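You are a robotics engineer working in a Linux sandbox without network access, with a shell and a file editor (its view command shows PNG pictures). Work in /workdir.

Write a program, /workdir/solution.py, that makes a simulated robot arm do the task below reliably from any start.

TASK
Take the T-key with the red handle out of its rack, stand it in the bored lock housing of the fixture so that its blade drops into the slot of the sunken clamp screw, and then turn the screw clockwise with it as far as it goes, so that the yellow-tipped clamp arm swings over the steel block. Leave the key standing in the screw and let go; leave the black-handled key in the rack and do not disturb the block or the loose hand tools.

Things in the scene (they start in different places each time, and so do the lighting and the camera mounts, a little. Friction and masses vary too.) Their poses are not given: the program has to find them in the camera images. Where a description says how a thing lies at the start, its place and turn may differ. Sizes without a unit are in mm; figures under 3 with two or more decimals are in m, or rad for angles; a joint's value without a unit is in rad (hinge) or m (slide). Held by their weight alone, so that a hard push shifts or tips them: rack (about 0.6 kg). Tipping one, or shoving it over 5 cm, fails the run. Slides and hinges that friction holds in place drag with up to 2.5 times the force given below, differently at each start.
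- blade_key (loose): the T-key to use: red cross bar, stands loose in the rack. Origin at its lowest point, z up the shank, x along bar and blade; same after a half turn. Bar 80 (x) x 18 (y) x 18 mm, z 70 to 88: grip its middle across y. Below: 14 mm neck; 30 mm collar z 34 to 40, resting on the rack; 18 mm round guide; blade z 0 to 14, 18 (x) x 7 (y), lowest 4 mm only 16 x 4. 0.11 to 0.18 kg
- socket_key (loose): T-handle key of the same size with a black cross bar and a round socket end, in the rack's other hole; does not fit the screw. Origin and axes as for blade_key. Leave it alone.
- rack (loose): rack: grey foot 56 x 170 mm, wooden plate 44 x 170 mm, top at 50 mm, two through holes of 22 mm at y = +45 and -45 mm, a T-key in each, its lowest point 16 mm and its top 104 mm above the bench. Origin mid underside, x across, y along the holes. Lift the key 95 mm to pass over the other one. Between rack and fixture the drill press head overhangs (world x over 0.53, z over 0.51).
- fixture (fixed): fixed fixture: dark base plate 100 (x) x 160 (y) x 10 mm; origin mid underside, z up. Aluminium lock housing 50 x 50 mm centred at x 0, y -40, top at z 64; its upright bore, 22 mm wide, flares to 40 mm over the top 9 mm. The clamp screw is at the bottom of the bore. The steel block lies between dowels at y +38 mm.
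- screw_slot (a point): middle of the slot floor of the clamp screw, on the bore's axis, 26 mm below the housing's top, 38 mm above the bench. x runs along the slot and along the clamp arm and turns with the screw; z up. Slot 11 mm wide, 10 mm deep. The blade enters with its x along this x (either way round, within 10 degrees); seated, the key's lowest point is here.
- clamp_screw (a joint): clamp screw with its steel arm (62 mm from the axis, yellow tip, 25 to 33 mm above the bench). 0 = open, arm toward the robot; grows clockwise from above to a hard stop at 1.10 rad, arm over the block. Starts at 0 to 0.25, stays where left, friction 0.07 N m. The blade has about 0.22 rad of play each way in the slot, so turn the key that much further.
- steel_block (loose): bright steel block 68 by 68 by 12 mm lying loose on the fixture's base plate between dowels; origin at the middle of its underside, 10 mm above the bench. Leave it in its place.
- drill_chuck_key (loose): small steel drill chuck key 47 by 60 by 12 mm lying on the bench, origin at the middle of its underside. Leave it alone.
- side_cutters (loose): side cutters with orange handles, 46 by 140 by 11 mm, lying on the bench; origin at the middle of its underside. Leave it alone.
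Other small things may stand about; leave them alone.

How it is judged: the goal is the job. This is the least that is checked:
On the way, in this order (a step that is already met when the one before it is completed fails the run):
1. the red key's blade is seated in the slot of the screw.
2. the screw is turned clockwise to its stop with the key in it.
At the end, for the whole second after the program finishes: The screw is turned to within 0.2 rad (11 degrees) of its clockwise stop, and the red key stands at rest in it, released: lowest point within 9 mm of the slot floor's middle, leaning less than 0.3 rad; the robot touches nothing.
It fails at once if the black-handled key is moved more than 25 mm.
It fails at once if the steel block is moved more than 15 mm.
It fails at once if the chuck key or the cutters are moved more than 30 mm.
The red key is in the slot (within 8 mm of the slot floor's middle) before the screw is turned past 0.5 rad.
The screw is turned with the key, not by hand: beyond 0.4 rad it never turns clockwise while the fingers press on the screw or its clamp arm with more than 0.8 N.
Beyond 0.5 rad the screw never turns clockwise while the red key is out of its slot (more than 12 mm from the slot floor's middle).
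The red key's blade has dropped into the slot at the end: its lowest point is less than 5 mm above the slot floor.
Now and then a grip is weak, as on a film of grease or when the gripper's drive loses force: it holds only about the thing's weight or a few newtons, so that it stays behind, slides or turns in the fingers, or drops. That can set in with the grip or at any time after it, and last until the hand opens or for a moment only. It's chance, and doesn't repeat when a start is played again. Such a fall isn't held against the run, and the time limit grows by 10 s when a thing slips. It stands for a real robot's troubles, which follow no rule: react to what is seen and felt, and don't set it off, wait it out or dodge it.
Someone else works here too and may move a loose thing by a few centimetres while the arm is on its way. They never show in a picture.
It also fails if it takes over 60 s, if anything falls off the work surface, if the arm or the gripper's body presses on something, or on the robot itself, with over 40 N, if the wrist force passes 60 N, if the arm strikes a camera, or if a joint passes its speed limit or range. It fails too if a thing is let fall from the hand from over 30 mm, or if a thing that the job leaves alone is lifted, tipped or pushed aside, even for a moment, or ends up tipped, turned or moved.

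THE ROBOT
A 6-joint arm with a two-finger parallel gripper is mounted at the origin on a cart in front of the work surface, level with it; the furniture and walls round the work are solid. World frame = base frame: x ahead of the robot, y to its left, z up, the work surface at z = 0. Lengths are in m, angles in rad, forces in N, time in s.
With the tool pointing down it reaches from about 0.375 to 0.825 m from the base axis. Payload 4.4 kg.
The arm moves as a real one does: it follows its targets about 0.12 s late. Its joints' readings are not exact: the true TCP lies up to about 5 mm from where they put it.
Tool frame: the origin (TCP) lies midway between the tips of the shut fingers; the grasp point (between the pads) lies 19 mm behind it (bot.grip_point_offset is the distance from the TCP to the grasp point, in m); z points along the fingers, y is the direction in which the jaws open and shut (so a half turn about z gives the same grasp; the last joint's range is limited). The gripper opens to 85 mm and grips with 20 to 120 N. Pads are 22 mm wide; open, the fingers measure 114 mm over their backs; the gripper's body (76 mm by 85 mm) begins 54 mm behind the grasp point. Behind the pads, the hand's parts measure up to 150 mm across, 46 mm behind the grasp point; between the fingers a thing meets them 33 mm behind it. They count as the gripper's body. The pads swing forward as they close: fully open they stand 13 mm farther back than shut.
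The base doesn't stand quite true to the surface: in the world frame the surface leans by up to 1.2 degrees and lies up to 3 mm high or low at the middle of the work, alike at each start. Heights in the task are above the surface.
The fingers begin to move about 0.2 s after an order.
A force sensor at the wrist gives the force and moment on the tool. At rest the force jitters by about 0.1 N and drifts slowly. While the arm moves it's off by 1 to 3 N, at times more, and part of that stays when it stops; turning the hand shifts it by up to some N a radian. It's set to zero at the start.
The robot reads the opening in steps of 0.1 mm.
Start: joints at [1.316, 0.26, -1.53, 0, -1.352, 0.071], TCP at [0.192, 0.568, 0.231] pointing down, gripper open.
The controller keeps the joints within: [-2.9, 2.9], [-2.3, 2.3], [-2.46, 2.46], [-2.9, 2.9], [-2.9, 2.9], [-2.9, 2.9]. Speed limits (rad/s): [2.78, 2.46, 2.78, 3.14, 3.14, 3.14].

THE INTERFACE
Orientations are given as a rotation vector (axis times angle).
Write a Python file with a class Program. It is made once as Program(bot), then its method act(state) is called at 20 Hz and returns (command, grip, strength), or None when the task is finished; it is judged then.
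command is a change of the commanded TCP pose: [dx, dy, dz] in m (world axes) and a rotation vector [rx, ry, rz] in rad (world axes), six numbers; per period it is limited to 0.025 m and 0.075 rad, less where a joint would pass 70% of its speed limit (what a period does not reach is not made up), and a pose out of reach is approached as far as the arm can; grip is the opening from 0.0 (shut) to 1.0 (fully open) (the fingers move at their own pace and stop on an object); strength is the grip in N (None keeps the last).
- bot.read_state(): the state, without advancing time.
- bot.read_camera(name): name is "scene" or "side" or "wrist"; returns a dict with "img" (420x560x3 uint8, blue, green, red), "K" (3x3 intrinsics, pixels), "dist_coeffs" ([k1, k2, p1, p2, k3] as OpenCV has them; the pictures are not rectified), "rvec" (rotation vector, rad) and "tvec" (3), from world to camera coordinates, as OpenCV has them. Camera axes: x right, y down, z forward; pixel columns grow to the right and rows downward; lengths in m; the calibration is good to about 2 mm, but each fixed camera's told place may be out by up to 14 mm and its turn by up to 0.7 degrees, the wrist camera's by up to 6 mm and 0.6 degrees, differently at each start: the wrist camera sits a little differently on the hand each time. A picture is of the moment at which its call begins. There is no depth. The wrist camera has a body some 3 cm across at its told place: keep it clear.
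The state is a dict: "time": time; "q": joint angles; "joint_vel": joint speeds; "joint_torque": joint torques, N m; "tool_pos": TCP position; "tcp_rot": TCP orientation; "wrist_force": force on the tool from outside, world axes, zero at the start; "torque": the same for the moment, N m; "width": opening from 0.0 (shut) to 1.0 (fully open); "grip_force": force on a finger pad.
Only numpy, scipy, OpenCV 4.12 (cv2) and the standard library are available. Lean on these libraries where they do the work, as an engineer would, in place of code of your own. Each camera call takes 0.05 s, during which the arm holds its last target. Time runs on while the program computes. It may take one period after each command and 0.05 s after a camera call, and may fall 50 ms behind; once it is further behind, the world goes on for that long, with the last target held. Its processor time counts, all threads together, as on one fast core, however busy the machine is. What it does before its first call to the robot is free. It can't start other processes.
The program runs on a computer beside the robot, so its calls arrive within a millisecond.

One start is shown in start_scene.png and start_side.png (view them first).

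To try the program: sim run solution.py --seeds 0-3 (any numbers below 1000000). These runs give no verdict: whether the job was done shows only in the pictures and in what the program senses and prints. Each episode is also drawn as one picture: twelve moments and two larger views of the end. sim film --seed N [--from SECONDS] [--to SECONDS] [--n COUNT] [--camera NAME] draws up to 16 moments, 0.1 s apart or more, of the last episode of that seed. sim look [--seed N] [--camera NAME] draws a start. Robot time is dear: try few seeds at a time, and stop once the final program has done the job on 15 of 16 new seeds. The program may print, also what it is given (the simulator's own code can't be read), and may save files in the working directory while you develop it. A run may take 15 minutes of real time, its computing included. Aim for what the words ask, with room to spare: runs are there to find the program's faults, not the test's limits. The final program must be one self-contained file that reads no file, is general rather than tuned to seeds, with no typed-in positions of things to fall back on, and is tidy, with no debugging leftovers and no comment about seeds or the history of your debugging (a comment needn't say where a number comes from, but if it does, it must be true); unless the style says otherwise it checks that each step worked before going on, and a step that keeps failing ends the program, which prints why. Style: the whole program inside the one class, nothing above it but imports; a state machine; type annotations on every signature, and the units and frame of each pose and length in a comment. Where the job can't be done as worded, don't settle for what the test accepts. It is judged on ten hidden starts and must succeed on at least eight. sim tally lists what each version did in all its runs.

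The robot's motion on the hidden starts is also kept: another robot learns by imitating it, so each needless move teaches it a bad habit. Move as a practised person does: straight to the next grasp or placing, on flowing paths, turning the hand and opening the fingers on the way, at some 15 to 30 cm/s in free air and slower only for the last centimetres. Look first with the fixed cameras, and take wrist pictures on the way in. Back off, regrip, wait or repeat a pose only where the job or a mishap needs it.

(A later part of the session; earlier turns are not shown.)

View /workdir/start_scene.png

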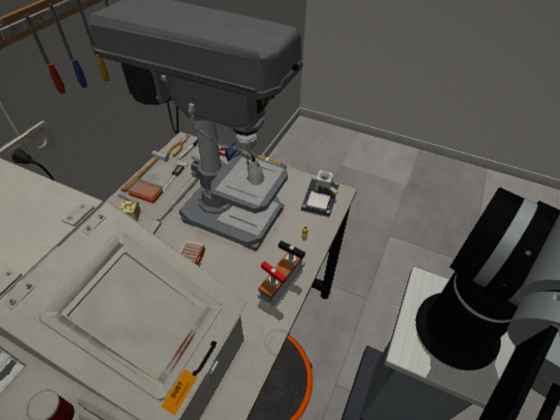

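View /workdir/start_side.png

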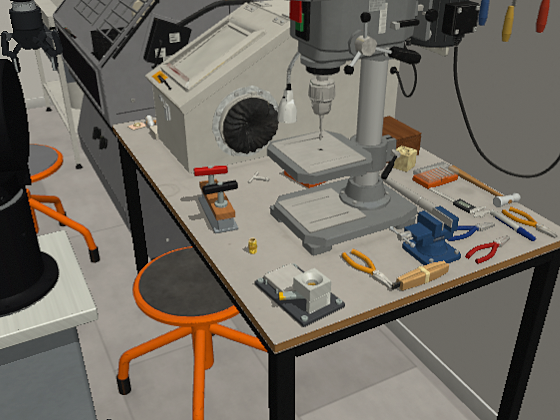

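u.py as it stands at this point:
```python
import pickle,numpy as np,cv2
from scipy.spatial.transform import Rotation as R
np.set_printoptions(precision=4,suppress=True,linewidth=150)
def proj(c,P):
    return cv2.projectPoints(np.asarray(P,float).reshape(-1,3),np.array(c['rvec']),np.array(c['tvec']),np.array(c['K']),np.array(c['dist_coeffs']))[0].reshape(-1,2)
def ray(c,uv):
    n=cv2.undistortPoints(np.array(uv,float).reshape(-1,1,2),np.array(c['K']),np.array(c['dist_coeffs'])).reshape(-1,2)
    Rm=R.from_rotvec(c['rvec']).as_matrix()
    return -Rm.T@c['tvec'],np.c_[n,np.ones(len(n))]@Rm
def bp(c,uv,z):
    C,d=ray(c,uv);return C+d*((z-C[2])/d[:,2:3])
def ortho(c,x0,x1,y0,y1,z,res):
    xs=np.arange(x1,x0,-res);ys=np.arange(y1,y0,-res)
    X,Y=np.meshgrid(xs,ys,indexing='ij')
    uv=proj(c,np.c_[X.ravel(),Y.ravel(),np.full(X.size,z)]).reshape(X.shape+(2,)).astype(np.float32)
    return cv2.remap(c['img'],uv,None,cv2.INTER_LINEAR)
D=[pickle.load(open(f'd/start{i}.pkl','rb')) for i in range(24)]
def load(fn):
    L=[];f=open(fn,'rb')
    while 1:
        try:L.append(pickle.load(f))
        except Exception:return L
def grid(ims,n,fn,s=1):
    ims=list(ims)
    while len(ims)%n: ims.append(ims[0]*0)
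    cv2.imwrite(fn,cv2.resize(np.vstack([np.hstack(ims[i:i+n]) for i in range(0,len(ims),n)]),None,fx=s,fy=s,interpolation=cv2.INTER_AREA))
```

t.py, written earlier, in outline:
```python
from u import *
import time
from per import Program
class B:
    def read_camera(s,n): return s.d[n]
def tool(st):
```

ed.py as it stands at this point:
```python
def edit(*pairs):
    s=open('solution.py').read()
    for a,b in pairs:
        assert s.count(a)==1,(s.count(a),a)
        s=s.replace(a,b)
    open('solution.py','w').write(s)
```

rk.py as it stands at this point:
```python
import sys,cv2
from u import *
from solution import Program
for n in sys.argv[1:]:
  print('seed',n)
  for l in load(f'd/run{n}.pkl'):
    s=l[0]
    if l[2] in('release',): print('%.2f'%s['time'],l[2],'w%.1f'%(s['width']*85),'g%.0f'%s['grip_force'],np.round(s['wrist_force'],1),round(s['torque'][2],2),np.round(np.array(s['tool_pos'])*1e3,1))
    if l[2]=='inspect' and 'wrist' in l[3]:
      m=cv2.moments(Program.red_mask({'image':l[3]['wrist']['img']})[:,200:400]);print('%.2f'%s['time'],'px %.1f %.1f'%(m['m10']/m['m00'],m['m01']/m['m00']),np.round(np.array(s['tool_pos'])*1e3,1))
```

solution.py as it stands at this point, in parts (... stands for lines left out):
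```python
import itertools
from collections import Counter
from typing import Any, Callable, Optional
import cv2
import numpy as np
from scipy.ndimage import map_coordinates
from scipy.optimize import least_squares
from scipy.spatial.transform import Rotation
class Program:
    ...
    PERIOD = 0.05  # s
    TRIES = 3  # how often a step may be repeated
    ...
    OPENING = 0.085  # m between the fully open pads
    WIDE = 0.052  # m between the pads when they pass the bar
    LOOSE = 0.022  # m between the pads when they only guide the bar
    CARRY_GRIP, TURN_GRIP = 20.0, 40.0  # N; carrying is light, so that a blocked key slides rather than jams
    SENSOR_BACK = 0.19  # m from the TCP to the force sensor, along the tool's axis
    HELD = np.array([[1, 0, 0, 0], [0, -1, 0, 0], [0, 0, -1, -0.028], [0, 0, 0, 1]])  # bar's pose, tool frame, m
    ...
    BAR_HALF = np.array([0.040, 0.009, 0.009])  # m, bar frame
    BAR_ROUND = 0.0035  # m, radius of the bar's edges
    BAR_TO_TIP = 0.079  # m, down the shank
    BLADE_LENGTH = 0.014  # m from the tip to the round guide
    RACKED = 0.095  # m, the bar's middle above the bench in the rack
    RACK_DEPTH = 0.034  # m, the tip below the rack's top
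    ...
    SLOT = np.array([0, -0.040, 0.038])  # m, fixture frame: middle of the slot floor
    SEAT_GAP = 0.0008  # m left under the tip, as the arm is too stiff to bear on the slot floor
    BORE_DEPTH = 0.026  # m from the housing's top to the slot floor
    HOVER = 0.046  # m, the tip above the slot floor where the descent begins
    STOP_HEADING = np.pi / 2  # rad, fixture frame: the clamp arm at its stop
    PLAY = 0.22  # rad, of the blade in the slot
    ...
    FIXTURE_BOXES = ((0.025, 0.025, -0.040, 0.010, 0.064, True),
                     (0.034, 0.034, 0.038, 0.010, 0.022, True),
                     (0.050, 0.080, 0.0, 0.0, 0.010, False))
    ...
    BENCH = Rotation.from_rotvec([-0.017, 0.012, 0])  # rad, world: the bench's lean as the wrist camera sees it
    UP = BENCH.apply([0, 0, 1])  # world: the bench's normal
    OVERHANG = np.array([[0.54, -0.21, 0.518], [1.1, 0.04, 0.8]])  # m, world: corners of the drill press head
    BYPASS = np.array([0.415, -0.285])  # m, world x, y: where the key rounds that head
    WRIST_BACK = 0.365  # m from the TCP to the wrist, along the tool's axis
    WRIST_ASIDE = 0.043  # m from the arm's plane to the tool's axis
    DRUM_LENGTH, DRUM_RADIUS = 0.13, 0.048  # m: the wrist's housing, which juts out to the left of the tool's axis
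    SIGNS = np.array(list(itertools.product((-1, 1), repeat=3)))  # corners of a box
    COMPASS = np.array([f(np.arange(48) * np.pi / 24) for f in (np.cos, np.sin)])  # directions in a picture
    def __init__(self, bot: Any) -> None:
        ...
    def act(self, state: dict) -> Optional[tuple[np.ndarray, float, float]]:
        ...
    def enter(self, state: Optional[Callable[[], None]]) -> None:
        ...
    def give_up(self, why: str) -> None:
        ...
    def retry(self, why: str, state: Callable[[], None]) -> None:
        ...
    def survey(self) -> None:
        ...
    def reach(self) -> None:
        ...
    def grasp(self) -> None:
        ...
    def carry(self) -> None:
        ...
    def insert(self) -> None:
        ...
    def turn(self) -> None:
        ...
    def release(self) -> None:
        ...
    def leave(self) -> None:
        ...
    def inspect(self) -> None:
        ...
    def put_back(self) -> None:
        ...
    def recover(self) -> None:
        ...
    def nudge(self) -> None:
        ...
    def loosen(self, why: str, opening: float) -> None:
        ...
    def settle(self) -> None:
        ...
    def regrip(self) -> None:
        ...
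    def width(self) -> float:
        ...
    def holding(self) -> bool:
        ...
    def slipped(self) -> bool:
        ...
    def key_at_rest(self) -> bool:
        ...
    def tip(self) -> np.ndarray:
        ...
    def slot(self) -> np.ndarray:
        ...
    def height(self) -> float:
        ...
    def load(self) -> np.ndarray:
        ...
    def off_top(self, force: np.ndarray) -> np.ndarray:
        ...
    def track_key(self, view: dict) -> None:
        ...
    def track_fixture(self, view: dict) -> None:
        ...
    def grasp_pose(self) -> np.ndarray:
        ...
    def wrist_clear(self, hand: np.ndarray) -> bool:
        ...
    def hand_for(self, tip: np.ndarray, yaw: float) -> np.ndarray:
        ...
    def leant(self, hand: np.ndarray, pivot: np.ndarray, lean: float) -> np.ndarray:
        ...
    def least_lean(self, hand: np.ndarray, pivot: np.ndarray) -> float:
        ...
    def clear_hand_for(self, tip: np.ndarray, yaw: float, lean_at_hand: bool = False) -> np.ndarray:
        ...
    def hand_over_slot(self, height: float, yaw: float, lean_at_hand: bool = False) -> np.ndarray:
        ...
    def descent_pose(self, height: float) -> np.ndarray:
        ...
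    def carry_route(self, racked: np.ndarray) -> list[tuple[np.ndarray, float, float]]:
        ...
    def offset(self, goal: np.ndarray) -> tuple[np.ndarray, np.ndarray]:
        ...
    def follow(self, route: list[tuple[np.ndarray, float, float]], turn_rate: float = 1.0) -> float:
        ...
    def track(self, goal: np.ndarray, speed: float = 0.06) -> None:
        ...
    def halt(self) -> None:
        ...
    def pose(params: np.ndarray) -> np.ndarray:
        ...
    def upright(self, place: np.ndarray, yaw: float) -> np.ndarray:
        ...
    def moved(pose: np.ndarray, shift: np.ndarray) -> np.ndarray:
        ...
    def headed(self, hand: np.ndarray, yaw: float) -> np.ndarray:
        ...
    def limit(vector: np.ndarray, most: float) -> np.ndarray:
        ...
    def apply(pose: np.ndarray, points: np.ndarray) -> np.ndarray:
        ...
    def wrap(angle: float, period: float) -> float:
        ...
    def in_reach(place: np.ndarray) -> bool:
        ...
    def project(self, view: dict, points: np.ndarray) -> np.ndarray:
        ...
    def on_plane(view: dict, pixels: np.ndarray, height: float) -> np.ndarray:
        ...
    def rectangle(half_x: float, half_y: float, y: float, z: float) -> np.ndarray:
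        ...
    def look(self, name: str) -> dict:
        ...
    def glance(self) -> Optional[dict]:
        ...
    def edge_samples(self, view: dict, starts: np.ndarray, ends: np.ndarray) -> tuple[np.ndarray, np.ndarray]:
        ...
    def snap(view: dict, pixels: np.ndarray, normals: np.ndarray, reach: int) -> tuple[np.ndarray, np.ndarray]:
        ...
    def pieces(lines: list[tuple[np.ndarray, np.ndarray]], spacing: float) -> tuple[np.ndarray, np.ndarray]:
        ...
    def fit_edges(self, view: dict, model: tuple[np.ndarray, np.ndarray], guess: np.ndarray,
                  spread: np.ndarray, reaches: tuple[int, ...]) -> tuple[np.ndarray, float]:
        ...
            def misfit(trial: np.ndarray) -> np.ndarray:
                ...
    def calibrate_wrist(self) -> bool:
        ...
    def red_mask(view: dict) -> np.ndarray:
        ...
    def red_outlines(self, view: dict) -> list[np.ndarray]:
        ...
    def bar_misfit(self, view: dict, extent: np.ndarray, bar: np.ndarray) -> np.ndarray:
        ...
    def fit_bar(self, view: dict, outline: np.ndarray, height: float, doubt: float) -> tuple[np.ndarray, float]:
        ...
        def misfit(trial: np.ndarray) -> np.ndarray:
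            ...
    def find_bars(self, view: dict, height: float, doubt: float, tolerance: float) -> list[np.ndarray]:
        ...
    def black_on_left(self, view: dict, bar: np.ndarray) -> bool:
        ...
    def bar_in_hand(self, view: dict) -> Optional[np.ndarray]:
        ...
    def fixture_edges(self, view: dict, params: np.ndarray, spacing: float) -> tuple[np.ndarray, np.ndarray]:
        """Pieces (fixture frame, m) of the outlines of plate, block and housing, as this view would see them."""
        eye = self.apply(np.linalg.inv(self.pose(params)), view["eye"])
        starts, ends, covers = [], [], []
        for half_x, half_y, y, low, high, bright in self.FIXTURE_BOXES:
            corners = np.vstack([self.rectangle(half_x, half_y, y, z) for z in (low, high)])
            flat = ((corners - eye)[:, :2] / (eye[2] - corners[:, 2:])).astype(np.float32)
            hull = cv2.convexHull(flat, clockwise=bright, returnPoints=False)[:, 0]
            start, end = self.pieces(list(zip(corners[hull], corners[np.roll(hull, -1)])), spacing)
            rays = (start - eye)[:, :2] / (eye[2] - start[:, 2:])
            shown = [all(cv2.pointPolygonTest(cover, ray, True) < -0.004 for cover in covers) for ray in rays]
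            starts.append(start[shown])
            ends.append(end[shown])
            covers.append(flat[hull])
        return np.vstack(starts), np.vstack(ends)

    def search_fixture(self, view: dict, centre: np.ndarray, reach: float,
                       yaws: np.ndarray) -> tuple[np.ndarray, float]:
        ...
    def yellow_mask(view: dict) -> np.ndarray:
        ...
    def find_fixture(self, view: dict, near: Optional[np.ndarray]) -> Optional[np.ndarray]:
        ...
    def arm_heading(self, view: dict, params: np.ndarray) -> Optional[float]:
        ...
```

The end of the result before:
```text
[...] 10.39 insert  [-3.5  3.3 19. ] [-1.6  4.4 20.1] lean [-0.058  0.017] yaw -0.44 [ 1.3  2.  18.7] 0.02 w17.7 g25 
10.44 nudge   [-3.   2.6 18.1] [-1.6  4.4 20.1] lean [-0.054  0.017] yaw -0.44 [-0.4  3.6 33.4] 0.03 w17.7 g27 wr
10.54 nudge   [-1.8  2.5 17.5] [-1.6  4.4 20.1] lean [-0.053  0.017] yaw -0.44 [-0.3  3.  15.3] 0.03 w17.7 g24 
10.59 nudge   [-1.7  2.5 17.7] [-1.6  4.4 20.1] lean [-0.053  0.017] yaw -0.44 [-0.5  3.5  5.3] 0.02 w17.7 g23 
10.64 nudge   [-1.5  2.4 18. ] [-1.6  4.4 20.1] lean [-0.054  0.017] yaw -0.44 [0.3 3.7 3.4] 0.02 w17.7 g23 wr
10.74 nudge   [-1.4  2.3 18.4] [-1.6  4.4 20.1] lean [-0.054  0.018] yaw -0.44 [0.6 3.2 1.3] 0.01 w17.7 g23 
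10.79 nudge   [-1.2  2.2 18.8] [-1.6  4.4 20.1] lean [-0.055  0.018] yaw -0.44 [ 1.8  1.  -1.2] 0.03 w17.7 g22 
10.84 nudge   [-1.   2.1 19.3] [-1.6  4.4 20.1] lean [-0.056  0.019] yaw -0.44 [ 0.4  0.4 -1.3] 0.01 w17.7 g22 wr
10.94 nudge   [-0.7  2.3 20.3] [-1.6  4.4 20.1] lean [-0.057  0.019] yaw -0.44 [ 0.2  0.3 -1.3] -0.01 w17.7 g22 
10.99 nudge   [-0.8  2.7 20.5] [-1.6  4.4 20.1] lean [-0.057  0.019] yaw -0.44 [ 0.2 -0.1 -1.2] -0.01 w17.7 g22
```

```bash
cd /workdir && cat > fx.py <<'E'
import sys,time
from u import *
from t import tool
from solution import Program
class B:
    def read_camera(s,n): return s.shots[n]
class P(Program):
    def fit_edges(s,*a):
        s.last=Program.fit_edges(s,*a);return s.last
    def search_fixture(s,*a):
        s.srch=Program.search_fixture(s,*a);return s.srch
def replay(n,draw=False,verbose=True):
    L=load(f'd/run{n}.pkl');b=B();p=P(b);b.shots=L[0][3];p.act(L[0][0]);ims=[]
    if verbose: print('seed',n,'survey',(p.slot()*1e3).round(1),'yaw %.3f scene %.3f'%(p.fixture[3],p.scene_fixture[3]))
    tm=0
    for l in L:
        if l[2]=='carry' and 'wrist' in l[3]:
            p.tool=tool(l[0]);p.held=l[6];b.shots=l[3];away=np.linalg.norm((p.tip()-p.slot())[:2])
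            if away<.2:
                v=p.look('wrist');k=len(p.fixes);p.srch=(0,0);t=time.process_time();p.track_fixture(v);tm=max(tm,time.process_time()-t);f,sh=p.last
                if verbose: print('  %.2f away %.3f'%(l[0]['time'],away),(p.apply(p.pose(f),p.SLOT)*1e3).round(1),'yaw %.3f share %.2f score %.2f'%(f[3],sh,p.srch[1]),'*'*(len(p.fixes)-k))
                im=cv2.resize(v['image'],None,fx=3,fy=3,interpolation=cv2.INTER_CUBIC);uv=p.project(v,p.apply(p.pose(f),p.fixture_edges(v,f,.004)[0]))*3+1
                for q in uv: cv2.circle(im,tuple(q.round().astype(int)),2,(0,200,0),-1)
                ims.append(cv2.getRectSubPix(im,(700,640),tuple(np.clip(uv.mean(0),0,[1679,1259]))))
    if draw: grid(ims[-6:],3,'pics/fx.png',.8)
    print(n,'final',(p.slot()*1e3).round(1),len(p.fixes),np.round(p.headings,2),'cpu %.3f'%tm)
    return p
if __name__=='__main__':
    for n in sys.argv[1:]: replay(n,n==sys.argv[1])
E
python3 fx.py 201 100 102 101 14 9; ls d/run*
```

View /workdir/pics/fx.png

```text
seed 201 survey [ 494.8 -310.5   41.4] yaw 0.062 scene 0.056
  5.69 away 0.185 [ 484.5 -317.2   42.1] yaw 0.069 share 0.62 score 0.55 *
  5.89 away 0.143 [ 485.2 -330.2   41.4] yaw 0.069 share 0.53 score 0.58 *
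  6.09 away 0.109 [ 484.3 -319.1   41.7] yaw 0.069 share 0.48 score 0.00 
  6.29 away 0.083 [ 484.7 -327.5   41.7] yaw 0.069 share 0.45 score 0.00 
  6.49 away 0.053 [ 484.6 -327.    41.7] yaw 0.069 share 0.41 score 0.00 
  6.69 away 0.034 [ 484.6 -326.7   41.3] yaw 0.069 share 0.37 score 0.00 
201 final [ 484.9 -323.7   41.8] 2 [2.64 2.66 2.48] cpu 0.017
seed 100 survey [ 482.4 -322.9   42. ] yaw -0.170 scene -0.177
  5.75 away 0.191 [ 480.9 -327.7   42.7] yaw -0.175 share 0.38 score 0.58 
  5.95 away 0.147 [ 481.8 -324.4   43.8] yaw -0.176 share 0.44 score 0.60 
  6.15 away 0.107 [ 482.9 -319.1   43.2] yaw -0.175 share 0.56 score 0.70 *
  6.35 away 0.071 [ 484.2 -319.3   41.5] yaw -0.187 share 0.45 score 0.78 
  6.55 away 0.043 [ 485.  -317.7   37.8] yaw -0.173 share 0.41 score 0.77 
  6.75 away 0.028 [ 483.9 -318.5   42.5] yaw -0.173 share 0.59 score 0.60 *
  6.95 away 0.026 [ 483.6 -318.5   41.4] yaw -0.174 share 0.61 score 0.00 *
100 final [ 483.6 -318.5   42.5] 3 [2.61 2.7 ] cpu 0.017
seed 102 survey [ 469.6 -348.6   37.4] yaw -0.005 scene -0.007
  5.75 away 0.159 [ 470.8 -339.9   41.9] yaw -0.022 share 0.52 score 0.76 *
  5.95 away 0.107 [ 470.5 -339.4   42.5] yaw -0.010 share 0.81 score 0.83 *
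  6.15 away 0.072 [ 470.3 -338.8   42.3] yaw -0.011 share 0.82 score 0.00 *
  6.35 away 0.041 [ 470.2 -338.2   43.4] yaw -0.012 share 0.77 score 0.00 *
102 final [ 470.3 -338.8   42.6] 4 [2.57 2.63 2.62 2.62] cpu 0.017
seed 101 survey [ 493.  -329.2   37.7] yaw -0.042 scene -0.041
  5.95 away 0.165 [ 484.3 -327.    40.8] yaw -0.051 share 0.60 score 0.58 *
  6.15 away 0.118 [ 484.3 -326.2   41.3] yaw -0.050 share 0.74 score 0.79 *
  6.35 away 0.088 [ 484.3 -325.7   41.7] yaw -0.050 share 0.86 score 0.00 *
  6.55 away 0.056 [ 484.3 -325.3   42.2] yaw -0.049 share 0.71 score 0.00 *
  6.75 away 0.036 [ 484.3 -325.1   41.7] yaw -0.049 share 0.62 score 0.00 *
101 final [ 484.3 -325.5   41.7] 5 [2.45 2.45 2.45 2.45] cpu 0.015
seed 14 survey [ 503.9 -278.2   28.7] yaw 0.143 scene 0.135
  5.67 away 0.168 [ 496.1 -292.2   41.9] yaw 0.131 share 0.60 score 0.65 *
  5.88 away 0.139 [ 496.3 -291.8   41.9] yaw 0.131 share 0.74 score 0.73 *
  6.08 away 0.104 [ 496.7 -291.5   41.7] yaw 0.132 share 0.83 score 0.00 *
  6.28 away 0.085 [ 497.  -290.8   41.8] yaw 0.130 share 0.91 score 0.00 *
  6.47 away 0.062 [ 496.9 -290.3   42.5] yaw 0.131 share 0.82 score 0.00 *
  6.67 away 0.041 [ 497.1 -290.    41.7] yaw 0.131 share 0.79 score 0.00 *
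  6.88 away 0.027 [ 497.1 -290.1   41.7] yaw 0.133 share 0.70 score 0.00 *
14 final [ 497.1 -290.1   41.7] 7 [2.63 2.67 2.66 2.65 2.66 2.62] cpu 0.017
seed 9 survey [ 520.5 -308.    36.2] yaw 0.098 scene 0.092
  5.60 away 0.161 [ 525.5 -318.1   43.4] yaw 0.092 share 0.51 score 0.48 *
  5.80 away 0.139 [ 525.9 -317.6   42.2] yaw 0.095 share 0.55 score 0.62 *
  6.00 away 0.117 [ 526.5 -316.6   41.5] yaw 0.099 share 0.43 score 0.00 
  6.20 away 0.090 [ 527.9 -316.    42.2] yaw 0.096 share 0.57 score 0.00 *
  6.40 away 0.059 [ 527.2 -315.2   42.6] yaw 0.096 share 0.66 score 0.00 *
  6.60 away 0.045 [ 526.5 -315.2   42.3] yaw 0.096 share 0.60 score 0.00 *
  6.80 away 0.029 [ 526.6 -315.3   42.4] yaw 0.095 share 0.61 score 0.00 *
9 final [ 526.6 -315.2   42.4] 6 [2.6  2.63 2.64 2.66] cpu 0.014
d/run0.pkl
d/run1.pkl
d/run10.pkl
d/run100.pkl
d/run101.pkl
d/run102.pkl
d/run103.pkl
d/run11.pkl
d/run12.pkl
d/run13.pkl
d/run14.pkl
d/run15.pkl
d/run2.pkl
d/run201.pkl
d/run3.pkl
d/run4.pkl
d/run5.pkl
d/run6.pkl
d/run7.pkl
d/run8.pkl
d/run9.pkl
```

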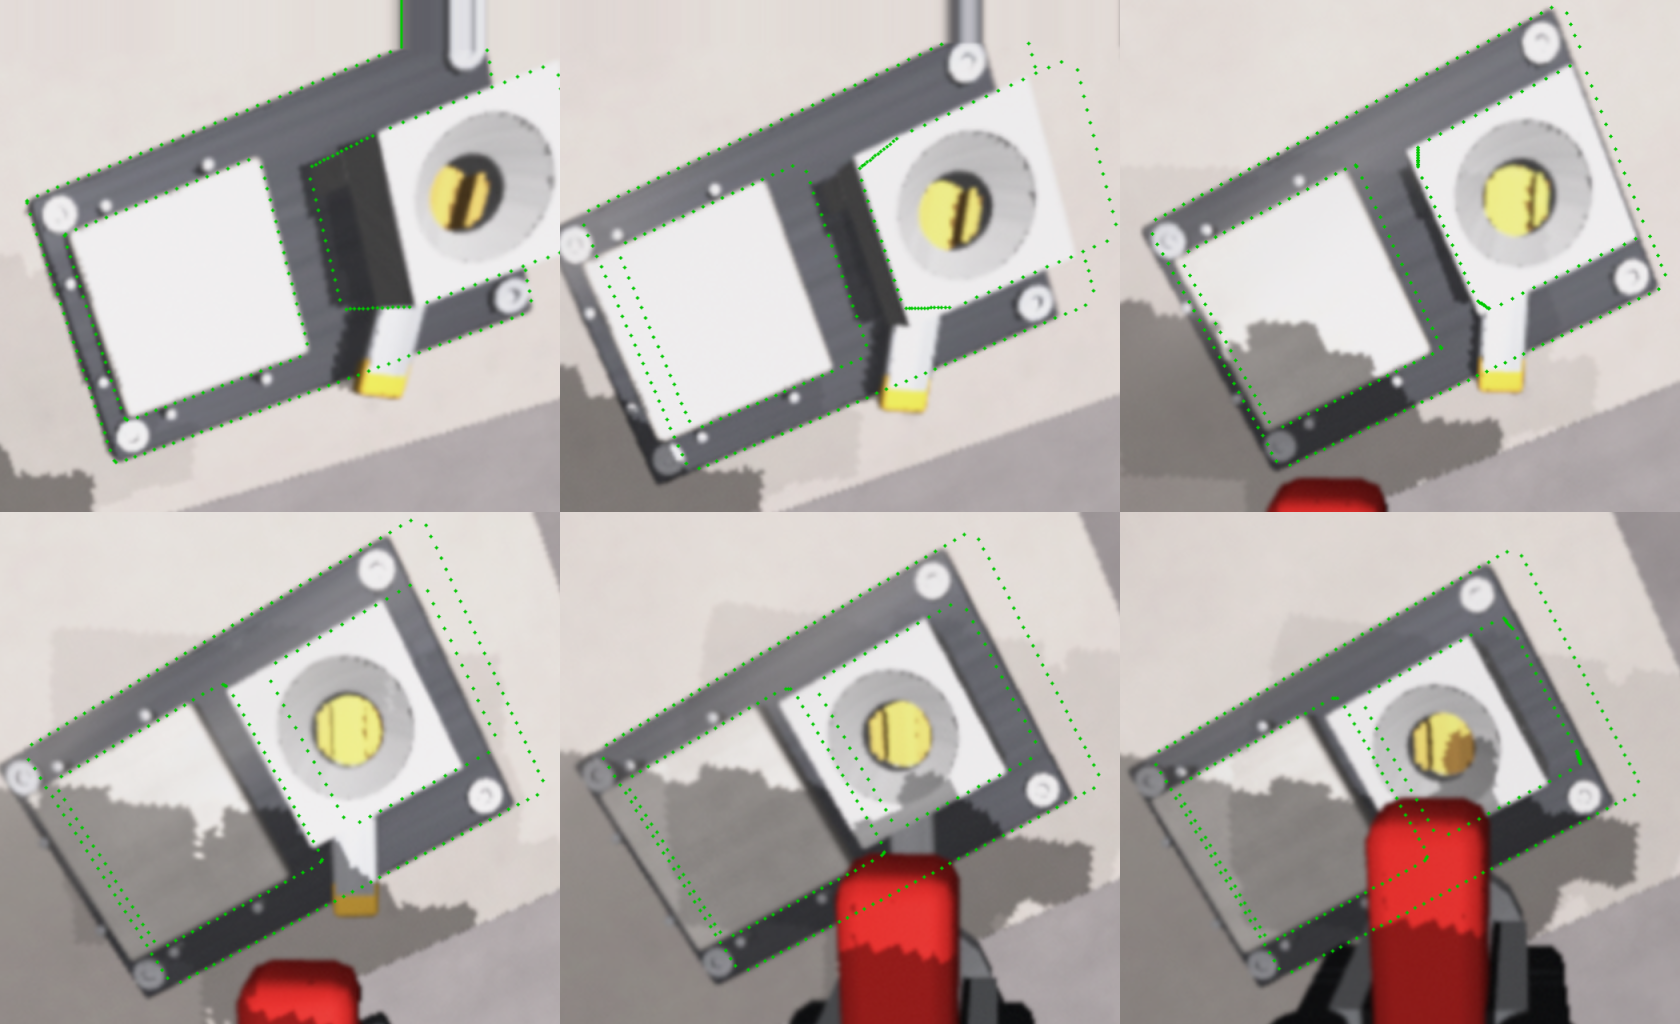

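```bash
cd /workdir && cp solution.py v16.py && python3 t3.py > t3_old.txt; ALL="0 1 2 3 4 5 6 7 8 9 10 11 12 13 14 15 100 101 102 103"; python3 fx.py $ALL 201 > fx_old.txt
python3 - <<'E'
from ed import edit
edit(('''            hull = cv2.convexHull(flat, clockwise=bright, returnPoints=False)[:, 0]
            start, end = self.pieces(list(zip(corners[hull], corners[np.roll(hull, -1)])), spacing)
''','''            hull = cv2.convexHull(flat, returnPoints=False)[:, 0]
            outline = corners[:3:-1] if bright else corners[hull]  # of bare metal only the top is surely bright
            start, end = self.pieces(list(zip(outline, np.roll(outline, -1, axis=0))), spacing)
'''))
E
python3 fx.py 201 $ALL | tee fx_new.txt; python3 t3.py > t3_new.txt; cat t3.py; paste -d'\n' t3_old.txt t3_new.txt
```

```text
seed 201 survey [ 493.2 -310.7   45.1] yaw 0.056 scene 0.055
  5.69 away 0.185 [ 484.5 -317.3   41.7] yaw 0.069 share 0.79 score 0.81 *
  5.89 away 0.143 [ 484.2 -316.4   41.7] yaw 0.069 share 0.82 score 0.85 *
  6.09 away 0.104 [ 484.  -315.7   42.2] yaw 0.069 share 0.92 score 0.00 *
  6.29 away 0.079 [ 483.9 -315.4   41.4] yaw 0.069 share 0.90 score 0.00 *
  6.49 away 0.050 [ 483.8 -315.3   42. ] yaw 0.069 share 0.92 score 0.00 *
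  6.69 away 0.031 [ 483.8 -315.3   41.6] yaw 0.069 share 0.78 score 0.00 *
201 final [ 483.8 -315.4   41.6] 6 [2.65 2.66 2.66 2.66 2.66] cpu 0.016
seed 0 survey [ 471.8 -321.3   35.7] yaw -0.220 scene -0.221
  5.38 away 0.178 [ 477.  -318.9   42.2] yaw -0.217 share 0.67 score 0.68 *
  5.58 away 0.132 [ 477.3 -318.3   41. ] yaw -0.219 share 0.65 score 0.74 *
  5.78 away 0.092 [ 477.5 -318.1   41.5] yaw -0.218 share 0.87 score 0.00 *
  5.97 away 0.061 [ 477.7 -317.6   42.4] yaw -0.219 share 0.71 score 0.00 *
  6.17 away 0.029 [ 477.8 -317.4   41.5] yaw -0.219 share 0.64 score 0.00 *
0 final [ 477.7 -317.6   41.8] 5 [2.49 2.49 2.51 2.5  2.51] cpu 0.015
seed 1 survey [ 530.3 -285.3   37.4] yaw 0.241 scene 0.236
  5.65 away 0.176 [ 522.4 -281.9   40. ] yaw 0.240 share 0.71 score 0.84 *
  5.85 away 0.138 [ 522.3 -281.    40.5] yaw 0.240 share 0.78 score 0.80 *
  6.05 away 0.114 [ 522.2 -280.4   40.7] yaw 0.239 share 0.91 score 0.00 *
  6.25 away 0.108 [ 522.3 -280.    41.5] yaw 0.239 share 0.96 score 0.00 *
  6.45 away 0.089 [ 522.3 -279.7   40.7] yaw 0.240 share 0.95 score 0.00 *
  6.65 away 0.062 [ 522.5 -279.7   40.2] yaw 0.241 share 0.89 score 0.00 *
  6.85 away 0.044 [ 522.3 -279.9   41.5] yaw 0.243 share 0.70 score 0.00 *
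  7.05 away 0.029 [ 522.6 -280.1   40.1] yaw 0.242 share 0.69 score 0.00 *
1 final [ 522.5 -279.9   40.2] 8 [2.41 2.42 2.42 2.43 2.43 2.43] cpu 0.015
seed 2 survey [ 493.1 -313.2   30.7] yaw -0.141 scene -0.144
  5.45 away 0.179 [ 484.3 -326.8   41.5] yaw -0.141 share 0.70 score 0.74 *
  5.65 away 0.143 [ 484.4 -325.9   42. ] yaw -0.138 share 0.73 score 0.79 *
  5.85 away 0.102 [ 484.2 -325.1   42.9] yaw -0.140 share 0.90 score 0.00 *
  6.05 away 0.073 [ 484.9 -324.2   42. ] yaw -0.138 share 0.89 score 0.00 *
  6.25 away 0.044 [ 485.  -323.8   42.5] yaw -0.138 share 0.90 score 0.00 *
  6.45 away 0.028 [ 484.9 -323.7   42.1] yaw -0.138 share 0.77 score 0.00 *
2 final [ 484.9 -323.9   42. ] 6 [2.62 2.63 2.63 2.63 2.64] cpu 0.014
seed 3 survey [ 478.1 -332.4   34.2] yaw -0.043 scene -0.035
  5.92 away 0.179 [ 465.2 -332.7   41.5] yaw -0.041 share 0.74 score 0.86 *
  6.12 away 0.131 [ 465.3 -331.9   41.6] yaw -0.041 share 0.78 score 0.83 *
  6.33 away 0.089 [ 465.4 -331.1   41.5] yaw -0.041 share 0.76 score 0.00 *
  6.53 away 0.056 [ 465.5 -330.8   42.7] yaw -0.041 share 0.78 score 0.00 *
  6.72 away 0.033 [ 465.6 -331.1   42.7] yaw -0.038 share 0.66 score 0.00 *
3 final [ 465.5 -330.9   42.7] 5 [2.47 2.47 2.48 2.49 2.49] cpu 0.015
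seed 4 survey [ 527.1 -344.7   41.3] yaw -0.121 scene -0.115
  5.88 away 0.188 [ 525.9 -339.9   42.2] yaw -0.129 share 0.46 score 0.59 
  6.08 away 0.153 [ 526.2 -339.5   41.3] yaw -0.129 share 0.66 score 0.72 *
  6.28 away 0.125 [ 526.6 -339.    41.6] yaw -0.129 share 0.74 score 0.75 *
  6.47 away 0.104 [ 526.9 -338.8   42.8] yaw -0.130 share 0.94 score 0.00 *
  6.67 away 0.074 [ 526.7 -338.7   43.2] yaw -0.128 share 0.88 score 0.00 *
  6.88 away 0.051 [ 526.8 -338.6   41.9] yaw -0.128 share 0.89 score 0.00 *
  7.08 away 0.034 [ 526.9 -338.7   41.8] yaw -0.126 share 0.79 score 0.00 *
4 final [ 526.8 -338.6   41.9] 6 [2.61 2.61 2.62 2.62 2.62] cpu 0.015
seed 5 survey [ 502.4 -332.3   43.4] yaw -0.002 scene 0.003
  6.00 away 0.165 [ 494.  -332.9   41.1] yaw -0.007 share 0.75 score 0.71 *
  6.20 away 0.123 [ 494.  -332.1   41. ] yaw -0.007 share 0.80 score 0.80 *
  6.40 away 0.095 [ 494.1 -331.6   41.4] yaw -0.007 share 0.89 score 0.00 *
  6.60 away 0.068 [ 494.1 -331.4   42. ] yaw -0.007 share 0.95 score 0.00 *
  6.80 away 0.042 [ 494.  -331.5   42.5] yaw -0.005 share 0.80 score 0.00 *
  7.00 away 0.026 [ 494.1 -331.7   41.5] yaw -0.005 share 0.69 score 0.00 *
5 final [ 494.1 -331.5   42. ] 6 [2.45 2.43 2.43 2.43 2.36] cpu 0.014
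seed 6 survey [ 510.  -326.6   48.6] yaw -0.060 scene -0.055
  5.62 away 0.162 [ 494.6 -333.5   40.9] yaw -0.058 share 0.70 score 0.83 *
  5.82 away 0.122 [ 494.7 -332.5   41.3] yaw -0.057 share 0.78 score 0.85 *
  6.02 away 0.095 [ 494.8 -331.8   42. ] yaw -0.057 share 0.85 score 0.00 *
  6.22 away 0.070 [ 494.8 -331.6   43. ] yaw -0.057 share 0.90 score 0.00 *
  6.42 away 0.041 [ 494.9 -331.8   43.1] yaw -0.057 share 0.80 score 0.00 *
  6.62 away 0.029 [ 495.  -331.9   42. ] yaw -0.057 share 0.74 score 0.00 *
6 final [ 494.9 -331.7   43. ] 6 [2.55 2.55 2.55 2.56 2.57] cpu 0.014
seed 7 survey [ 471.2 -320.4   37.8] yaw -0.127 scene -0.133
  5.70 away 0.172 [ 475.6 -329.8   41.4] yaw -0.128 share 0.73 score 0.81 *
  5.90 away 0.139 [ 475.6 -328.9   40.7] yaw -0.128 share 0.80 score 0.86 *
  6.10 away 0.098 [ 475.7 -328.1   41.5] yaw -0.128 share 0.87 score 0.00 *
  6.30 away 0.065 [ 475.8 -327.8   42.1] yaw -0.128 share 0.92 score 0.00 *
  6.50 away 0.039 [ 475.9 -327.7   42.5] yaw -0.127 share 0.85 score 0.00 *
7 final [ 475.8 -327.8   42.1] 5 [2.52 2.53 2.53 2.53 2.54] cpu 0.013
seed 8 survey [ 469.  -342.2   44.2] yaw -0.021 scene -0.017
  5.78 away 0.189 [ 458.  -332.6   41.7] yaw -0.009 share 0.76 score 0.83 *
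  5.98 away 0.134 [ 458.  -331.9   41.1] yaw -0.009 share 0.81 score 0.85 *
  6.18 away 0.086 [ 458.  -331.6   42.2] yaw -0.009 share 0.81 score 0.00 *
  6.38 away 0.048 [ 458.1 -330.6   41.7] yaw -0.008 share 0.78 score 0.00 *
  6.58 away 0.028 [ 458.2 -329.8   41.9] yaw -0.008 share 0.76 score 0.00 *
8 final [ 458.1 -330.6   41.9] 5 [2.53 2.55 2.54 2.54 2.56] cpu 0.014
seed 9 survey [ 519.6 -309.6   38. ] yaw 0.096 scene 0.090
  5.60 away 0.162 [ 525.5 -318.1   43.2] yaw 0.092 share 0.58 score 0.66 *
  5.80 away 0.139 [ 525.4 -317.5   42.1] yaw 0.090 share 0.59 score 0.71 *
  6.00 away 0.117 [ 525.7 -316.4   42.9] yaw 0.091 share 0.69 score 0.00 *
  6.20 away 0.090 [ 526.7 -315.8   43.4] yaw 0.095 share 0.76 score 0.00 *
  6.40 away 0.059 [ 526.7 -315.4   43.5] yaw 0.094 share 0.81 score 0.00 *
  6.60 away 0.044 [ 526.2 -315.5   43.1] yaw 0.095 share 0.76 score 0.00 *
  6.80 away 0.029 [ 526.4 -315.5   42.8] yaw 0.096 share 0.69 score 0.00 *
9 final [ 526.4 -315.5   43.1] 7 [2.61 2.63 2.65 2.65 2.65] cpu 0.014
seed 10 survey [ 508.1 -327.2   39.1] yaw -0.141 scene -0.145
  5.92 away 0.160 [ 504.5 -339.9   40.2] yaw -0.143 share 0.62 score 0.67 *
  6.12 away 0.133 [ 504.8 -339.    41.6] yaw -0.143 share 0.79 score 0.75 *
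  6.33 away 0.112 [ 505.2 -338.7   42. ] yaw -0.141 share 0.94 score 0.00 *
  6.53 away 0.104 [ 505.4 -338.7   42. ] yaw -0.140 share 0.96 score 0.00 *
  6.72 away 0.077 [ 505.6 -338.5   41.6] yaw -0.139 share 0.91 score 0.00 *
  6.92 away 0.049 [ 505.6 -338.3   42.3] yaw -0.137 share 0.68 score 0.00 *
  7.12 away 0.032 [ 505.6 -338.2   42.2] yaw -0.138 share 0.64 score 0.00 *
10 final [ 505.6 -338.3   42.2] 7 [2.5  2.49 2.49 2.5  2.5  2.52] cpu 0.012
seed 11 survey [ 494.7 -323.8   42.8] yaw -0.270 scene -0.269
  5.50 away 0.196 [ 487.3 -329.    42.4] yaw -0.279 share 0.45 score 0.73 
  5.70 away 0.152 [ 488.8 -324.    40.9] yaw -0.286 share 0.44 score 0.78 
  5.90 away 0.113 [ 489.1 -324.6   39.1] yaw -0.279 share 0.47 score 0.79 
  6.10 away 0.089 [ 488.4 -325.2   41.1] yaw -0.277 share 0.60 score 0.79 *
  6.30 away 0.059 [ 489.2 -321.7   41.9] yaw -0.277 share 0.61 score 0.71 *
  6.50 away 0.035 [ 490.1 -321.1   40.6] yaw -0.277 share 0.74 score 0.00 *
  6.70 away 0.027 [ 489.9 -321.1   40.6] yaw -0.276 share 0.74 score 0.00 *
11 final [ 489.8 -321.4   40.6] 4 [2.66 2.63 2.57] cpu 0.015
seed 12 survey [ 469.1 -314.1   40.8] yaw -0.104 scene -0.110
  5.53 away 0.172 [ 469.6 -318.5   40.2] yaw -0.108 share 0.74 score 0.82 *
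  5.72 away 0.130 [ 469.5 -318.6   39.6] yaw -0.108 share 0.66 score 0.80 *
  5.92 away 0.089 [ 469.9 -316.6   41.3] yaw -0.108 share 0.88 score 0.00 *
  6.12 away 0.059 [ 470.1 -316.    41.6] yaw -0.108 share 0.87 score 0.00 *
  6.33 away 0.030 [ 470.1 -316.1   41.9] yaw -0.107 share 0.73 score 0.00 *
12 final [ 470.1 -316.    41.6] 5 [2.6  2.6  2.59 2.6  2.71] cpu 0.016
seed 13 survey [ 497.2 -326.7   43.3] yaw -0.232 scene -0.230
  10.20 away 0.176 [ 499.2 -327.9   43.2] yaw -0.228 share 0.56 score 0.67 *
  10.40 away 0.135 [ 499.2 -327.4   43.2] yaw -0.224 share 0.66 score 0.77 *
  10.60 away 0.102 [ 499.1 -327.1   42.3] yaw -0.224 share 0.79 score 0.00 *
  10.80 away 0.078 [ 498.9 -326.7   42.8] yaw -0.224 share 0.80 score 0.00 *
  11.00 away 0.051 [ 499.1 -326.2   42.3] yaw -0.227 share 0.84 score 0.00 *
  11.20 away 0.032 [ 499.2 -326.1   41.9] yaw -0.227 share 0.72 score 0.00 *
13 final [ 499.2 -326.1   42.3] 6 [2.55 2.55 2.55 2.56 2.56] cpu 0.015
seed 14 survey [ 502.2 -281.1   32. ] yaw 0.137 scene 0.136
  5.67 away 0.170 [ 496.3 -292.1   42.5] yaw 0.133 share 0.69 score 0.81 *
  5.88 away 0.139 [ 496.4 -291.8   42.1] yaw 0.132 share 0.80 score 0.84 *
  6.08 away 0.104 [ 496.7 -291.4   41.8] yaw 0.132 share 0.93 score 0.00 *
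  6.28 away 0.086 [ 497.  -290.9   41.7] yaw 0.130 share 0.88 score 0.00 *
  6.47 away 0.062 [ 497.1 -290.4   42.2] yaw 0.131 share 0.85 score 0.00 *
  6.67 away 0.041 [ 497.1 -290.3   41.8] yaw 0.131 share 0.81 score 0.00 *
  6.88 away 0.027 [ 497.1 -290.4   41.8] yaw 0.132 share 0.75 score 0.00 *
14 final [ 497.1 -290.4   41.8] 7 [2.64 2.66 2.66 2.66 2.66 2.62] cpu 0.015
seed 15 survey [ 478.7 -309.2   31.3] yaw -0.152 scene -0.154
  5.75 away 0.191 [ 477.6 -311.3   38.4] yaw -0.152 share 0.48 score 0.68 
  5.95 away 0.148 [ 479.3 -312.7   38.7] yaw -0.157 share 0.05 score 0.67 
  6.15 away 0.106 [ 479.  -310.4   39.6] yaw -0.157 share 0.45 score 0.63 
  6.35 away 0.079 [ 480.  -308.7   41.5] yaw -0.153 share 0.64 score 0.70 *
  6.55 away 0.049 [ 485.5 -309.3   41. ] yaw -0.147 share 0.52 score 0.74 *
  6.75 away 0.034 [ 481.1 -307.6   40.1] yaw -0.148 share 0.70 score 0.00 *
15 final [ 481.1 -308.7   41. ] 3 [2.43 2.49] cpu 0.016
seed 100 survey [ 481.4 -324.4   44.6] yaw -0.173 scene -0.179
  5.75 away 0.192 [ 481.9 -321.2   41.3] yaw -0.178 share 0.44 score 0.75 
  5.95 away 0.148 [ 482.1 -322.6   43.1] yaw -0.176 share 0.53 score 0.74 *
  6.15 away 0.106 [ 482.8 -319.1   43.2] yaw -0.176 share 0.52 score 0.66 *
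  6.35 away 0.072 [ 484.5 -320.6   38.1] yaw -0.174 share 0.52 score 0.00 *
  6.55 away 0.044 [ 485.7 -320.2   44.5] yaw -0.171 share 0.52 score 0.00 *
  6.75 away 0.030 [ 483.8 -319.    43.4] yaw -0.171 share 0.69 score 0.00 *
  6.95 away 0.028 [ 483.4 -319.1   41.8] yaw -0.171 share 0.69 score 0.00 *
100 final [ 483.8 -319.4   43.5] 6 [2.62 2.64 2.7  2.65] cpu 0.014
seed 101 survey [ 492.1 -326.4   41. ] yaw -0.041 scene -0.040
  5.95 away 0.162 [ 484.3 -326.9   41.4] yaw -0.050 share 0.75 score 0.79 *
  6.15 away 0.118 [ 484.3 -326.2   41.3] yaw -0.050 share 0.87 score 0.85 *
  6.35 away 0.088 [ 484.3 -325.6   41.7] yaw -0.050 share 0.95 score 0.00 *
  6.55 away 0.056 [ 484.2 -325.5   42.4] yaw -0.049 share 0.90 score 0.00 *
  6.75 away 0.036 [ 484.3 -325.5   42. ] yaw -0.048 share 0.75 score 0.00 *
101 final [ 484.2 -325.5   42. ] 5 [2.46 2.45 2.45 2.45] cpu 0.014
seed 102 survey [ 469.4 -349.2   38. ] yaw -0.018 scene -0.010
  5.75 away 0.160 [ 470.6 -340.3   41.1] yaw -0.004 share 0.78 score 0.89 *
  5.95 away 0.108 [ 470.5 -339.3   42.5] yaw -0.010 share 0.90 score 0.87 *
  6.15 away 0.072 [ 470.3 -338.9   42.2] yaw -0.011 share 0.88 score 0.00 *
  6.35 away 0.041 [ 470.2 -338.7   44. ] yaw -0.011 share 0.84 score 0.00 *
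102 final [ 470.3 -339.    42.5] 4 [2.58 2.61 2.62 2.62] cpu 0.015
seed 103 survey [ 473.4 -337.    45.6] yaw 0.148 scene 0.149
  5.53 away 0.175 [ 477.  -336.5   42.9] yaw 0.153 share 0.84 score 0.85 *
  5.73 away 0.130 [ 476.8 -335.8   42.4] yaw 0.154 share 0.78 score 0.86 *
  5.93 away 0.090 [ 476.7 -335.2   41.9] yaw 0.153 share 0.83 score 0.00 *
  6.13 away 0.063 [ 476.7 -334.9   41.8] yaw 0.154 share 0.91 score 0.00 *
  6.33 away 0.034 [ 476.6 -334.8   42.2] yaw 0.154 share 0.85 score 0.00 *
103 final [ 476.7 -334.9   41.9] 5 [2.65 2.66 2.67 2.67 2.66] cpu 0.016
from u import *
from t import B,tool
from solution import Program
import time
for i,d in enumerate(D):
    b=B();b.d=d;p=Program(b);t0=time.process_time();p.act(d['st']);print(i,p.state.__name__,p.bar[[0,1,3]],p.black_in_way,p.slot(),round(time.process_time()-t0,2))
for n in(0,1,2):
  L=load(f'd/run{n}.pkl');p=Program(B());o=[]
  for l in [l for l in L if 'wrist' in l[3] and l[0]['time']>3]:
    p.bot.d=l[3];p.mount=l[5];v=p.look('wrist');p.tool=tool(l[0]);s=p.bar_in_hand(v)
    o.append('%.1f:%s'%(l[0]['time'],None if s is None else (s[[0,2]]*1e3).round(1)))
  print(*o)
grid([d['side']['img'][130:350,160:380] for d in D],6,'pics/o.png',1.4)
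0 reach [ 0.4521  0.0539 -0.3737] False [ 0.4723 -0.3207  0.0345] 0.25
0 reach [ 0.4521  0.0539 -0.3737] False [ 0.4719 -0.3211  0.0356] 0.23
1 reach [0.4774 0.0802 0.0354] True [ 0.5351 -0.2776  0.0296] 0.21
1 reach [0.4774 0.0802 0.0354] True [ 0.5303 -0.2853  0.0374] 0.2
2 reach [ 0.4567  0.0566 -0.1081] False [ 0.4942 -0.3139  0.028 ] 0.24
2 reach [ 0.4567  0.0566 -0.1081] False [ 0.4932 -0.3131  0.0306] 0.21
3 reach [0.4971 0.0818 0.0875] True [ 0.4786 -0.3327  0.033 ] 0.24
3 reach [0.4971 0.0818 0.0875] True [ 0.4781 -0.3324  0.0342] 0.21
4 reach [ 0.491   0.0827 -0.0156] True [ 0.5267 -0.3462  0.0413] 0.23
4 reach [ 0.491   0.0827 -0.0156] True [ 0.5271 -0.3447  0.0414] 0.21
5 reach [0.508  0.1223 0.0932] True [ 0.5042 -0.3337  0.0388] 0.26
5 reach [0.508  0.1223 0.0932] True [ 0.5022 -0.3324  0.0438] 0.19
6 reach [0.505  0.0047 0.2373] False [ 0.5104 -0.3269  0.0478] 0.21
6 reach [0.505  0.0047 0.2373] False [ 0.51   -0.3267  0.0485] 0.19
7 reach [ 0.4697  0.0806 -0.1137] True [ 0.4715 -0.3218  0.0364] 0.21
7 reach [ 0.4697  0.0806 -0.1137] True [ 0.4712 -0.3205  0.0378] 0.21
8 reach [ 0.4858  0.0493 -0.2651] True [ 0.4706 -0.341   0.0404] 0.22
8 reach [ 0.4858  0.0493 -0.2651] True [ 0.4691 -0.3422  0.044 ] 0.24
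9 reach [ 0.4622  0.0404 -0.1065] False [ 0.5198 -0.3094  0.0375] 0.22
9 reach [ 0.4622  0.0404 -0.1065] False [ 0.5196 -0.3096  0.038 ] 0.18
10 reach [0.4777 0.1499 0.091 ] True [ 0.5081 -0.3277  0.0391] 0.25
10 reach [0.4777 0.1499 0.091 ] True [ 0.5081 -0.3272  0.0392] 0.23
11 reach [ 0.511  -0.0172 -0.3626] False [ 0.4976 -0.3198  0.0381] 0.23
11 reach [ 0.511  -0.0172 -0.3626] False [ 0.4943 -0.3241  0.0435] 0.21
12 reach [ 0.4632  0.0137 -0.0215] False [ 0.4698 -0.3165  0.0383] 0.23
12 reach [ 0.4632  0.0137 -0.0215] False [ 0.4691 -0.3139  0.0409] 0.19
13 reach [0.4967 0.0068 0.012 ] False [ 0.4979 -0.3266  0.0418] 0.24
13 reach [0.4967 0.0068 0.012 ] False [ 0.4972 -0.3267  0.0434] 0.2
14 reach [ 0.4663  0.1465 -0.1893] True [ 0.5039 -0.2784  0.0288] 0.24
14 reach [ 0.4663  0.1465 -0.1893] True [ 0.5023 -0.2809  0.0317] 0.19
15 reach [ 0.4824  0.1251 -0.1141] True [ 0.4793 -0.3086  0.0298] 0.25
15 reach [ 0.4824  0.1251 -0.1141] True [ 0.4787 -0.3092  0.0313] 0.2
16 reach [0.5021 0.0354 0.1415] False [ 0.5011 -0.3309  0.0322] 0.24
16 reach [0.5021 0.0354 0.1415] False [ 0.5005 -0.332   0.0334] 0.21
17 reach [ 0.4623  0.098  -0.1076] True [ 0.5041 -0.3235  0.04  ] 0.23
17 reach [ 0.4623  0.098  -0.1076] True [ 0.5034 -0.3209  0.0424] 0.22
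18 reach [ 0.4546  0.0781 -0.1153] True [ 0.4847 -0.3237  0.0324] 0.22
18 reach [ 0.4546  0.0781 -0.1153] True [ 0.4836 -0.3243  0.0347] 0.2
19 reach [0.4698 0.0982 0.0105] True [ 0.4867 -0.3259  0.0383] 0.29
19 reach [0.4698 0.0982 0.0105] True [ 0.4867 -0.3253  0.0384] 0.3
20 reach [ 0.4709  0.0173 -0.0935] False [ 0.4675 -0.3168  0.0344] 0.23
20 reach [ 0.4709  0.0173 -0.0935] False [ 0.466  -0.3129  0.039 ] 0.25
21 reach [ 0.5015 -0.0043  0.1926] False [ 0.5274 -0.3303  0.0377] 0.19
21 reach [ 0.5015 -0.0043  0.1926] False [ 0.5281 -0.3283  0.0373] 0.21
22 reach [ 0.4849  0.1503 -0.1276] True [ 0.4921 -0.3074  0.0377] 0.2
22 reach [ 0.4849  0.1503 -0.1276] True [ 0.4903 -0.3103  0.0413] 0.18
23 reach [ 0.4314  0.0223 -0.1027] False [ 0.4624 -0.3058  0.0386] 0.2
23 reach [ 0.4314  0.0223 -0.1027] False [ 0.4622 -0.304   0.04  ] 0.21
3.1:[6.1 2.8] 3.8:[  1.4 -31.5] 4.0:[  1.4 -31.4] 4.2:[  1.6 -31.7] 4.4:[  1.4 -31.4] 4.6:[  1.5 -31.5] 4.8:[  1.4 -31.4] 5.0:[  1.4 -31.4] 5.2:[  1.4 -31.4] 5.4:[  1.4 -31.4] 5.6:[  1.4 -31.4] 5.8:[  1.4 -31.4] 6.0:[  1.4 -31.4] 6.2:[  1.4 -31.4] 7.3:[  1.4 -31.3] 10.5:[0.1 8.9]
3.1:[6.1 2.8] 3.8:[  1.4 -31.5] 4.0:[  1.4 -31.4] 4.2:[  1.6 -31.7] 4.4:[  1.4 -31.4] 4.6:[  1.5 -31.5] 4.8:[  1.4 -31.4] 5.0:[  1.4 -31.4] 5.2:[  1.4 -31.4] 5.4:[  1.4 -31.4] 5.6:[  1.4 -31.4] 5.8:[  1.4 -31.4] 6.0:[  1.4 -31.4] 6.2:[  1.4 -31.4] 7.3:[  1.4 -31.3] 10.5:[0.1 8.9]
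3.6:[  1.1 -30.8] 3.9:[  1.1 -30.7] 4.0:[  1.6 -31.4] 4.2:[  1.4 -31.1] 4.5:[  1.9 -31.7] 4.7:[  1.3 -30.9] 4.8:[  1.7 -31.5] 5.0:[  1.5 -31.3] 5.2:[  1.1 -30.7] 5.5:[  1.1 -30.8] 5.7:[  1.1 -30.8] 5.8:[  1.1 -30.7] 6.0:[  1.1 -30.7] 6.2:[  1.1 -30.7] 6.5:[  1.1 -30.8] 6.7:[  1.2 -31. ] 6.8:[  1.2 -30.8] 7.0:[  1.2 -30.8] 8.5:[  1.1 -30.8] 11.6:[1.7 4.9]
3.6:[  1.1 -30.8] 3.9:[  1.1 -30.7] 4.0:[  1.6 -31.4] 4.2:[  1.4 -31.1] 4.5:[  1.9 -31.7] 4.7:[  1.3 -30.9] 4.8:[  1.7 -31.5] 5.0:[  1.5 -31.3] 5.2:[  1.1 -30.7] 5.5:[  1.1 -30.8] 5.7:[  1.1 -30.8] 5.8:[  1.1 -30.7] 6.0:[  1.1 -30.7] 6.2:[  1.1 -30.7] 6.5:[  1.1 -30.8] 6.7:[  1.2 -31. ] 6.8:[  1.2 -30.8] 7.0:[  1.2 -30.8] 8.5:[  1.1 -30.8] 11.6:[1.7 4.9]
3.0:[ 3.8 23.7] 3.2:[ 1.8 -1.9] 3.9:[  1.8 -31.9] 4.0:[  1.8 -31.9] 4.2:[  1.8 -31.9] 4.5:[  2.4 -32.7] 4.7:[  2.1 -32.3] 4.8:[  2.5 -32.8] 5.0:[  1.8 -31.9] 5.2:[  1.8 -31.9] 5.5:[  1.8 -31.8] 5.7:[  1.8 -31.8] 5.8:[  1.8 -31.8] 6.0:[  1.8 -31.8] 6.2:[  1.8 -31.9] 6.5:[  1.8 -31.8] 7.4:[  1.4 -31.4] 7.6:[  1.3 -31.4] 11.3:[  1.3 -31.6] 11.8:[  0.2 -27.9] 15.1:[-1.5  6.6]
3.0:[ 3.8 23.7] 3.2:[ 1.8 -1.9] 3.9:[  1.8 -31.9] 4.0:[  1.8 -31.9] 4.2:[  1.8 -31.9] 4.5:[  2.4 -32.7] 4.7:[  2.1 -32.3] 4.8:[  2.5 -32.8] 5.0:[  1.8 -31.9] 5.2:[  1.8 -31.9] 5.5:[  1.8 -31.8] 5.7:[  1.8 -31.8] 5.8:[  1.8 -31.8] 6.0:[  1.8 -31.8] 6.2:[  1.8 -31.9] 6.5:[  1.8 -31.8] 7.4:[  1.4 -31.4] 7.6:[  1.3 -31.4] 11.3:[  1.3 -31.6] 11.8:[  0.2 -27.9] 15.1:[-1.5  6.6]
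```

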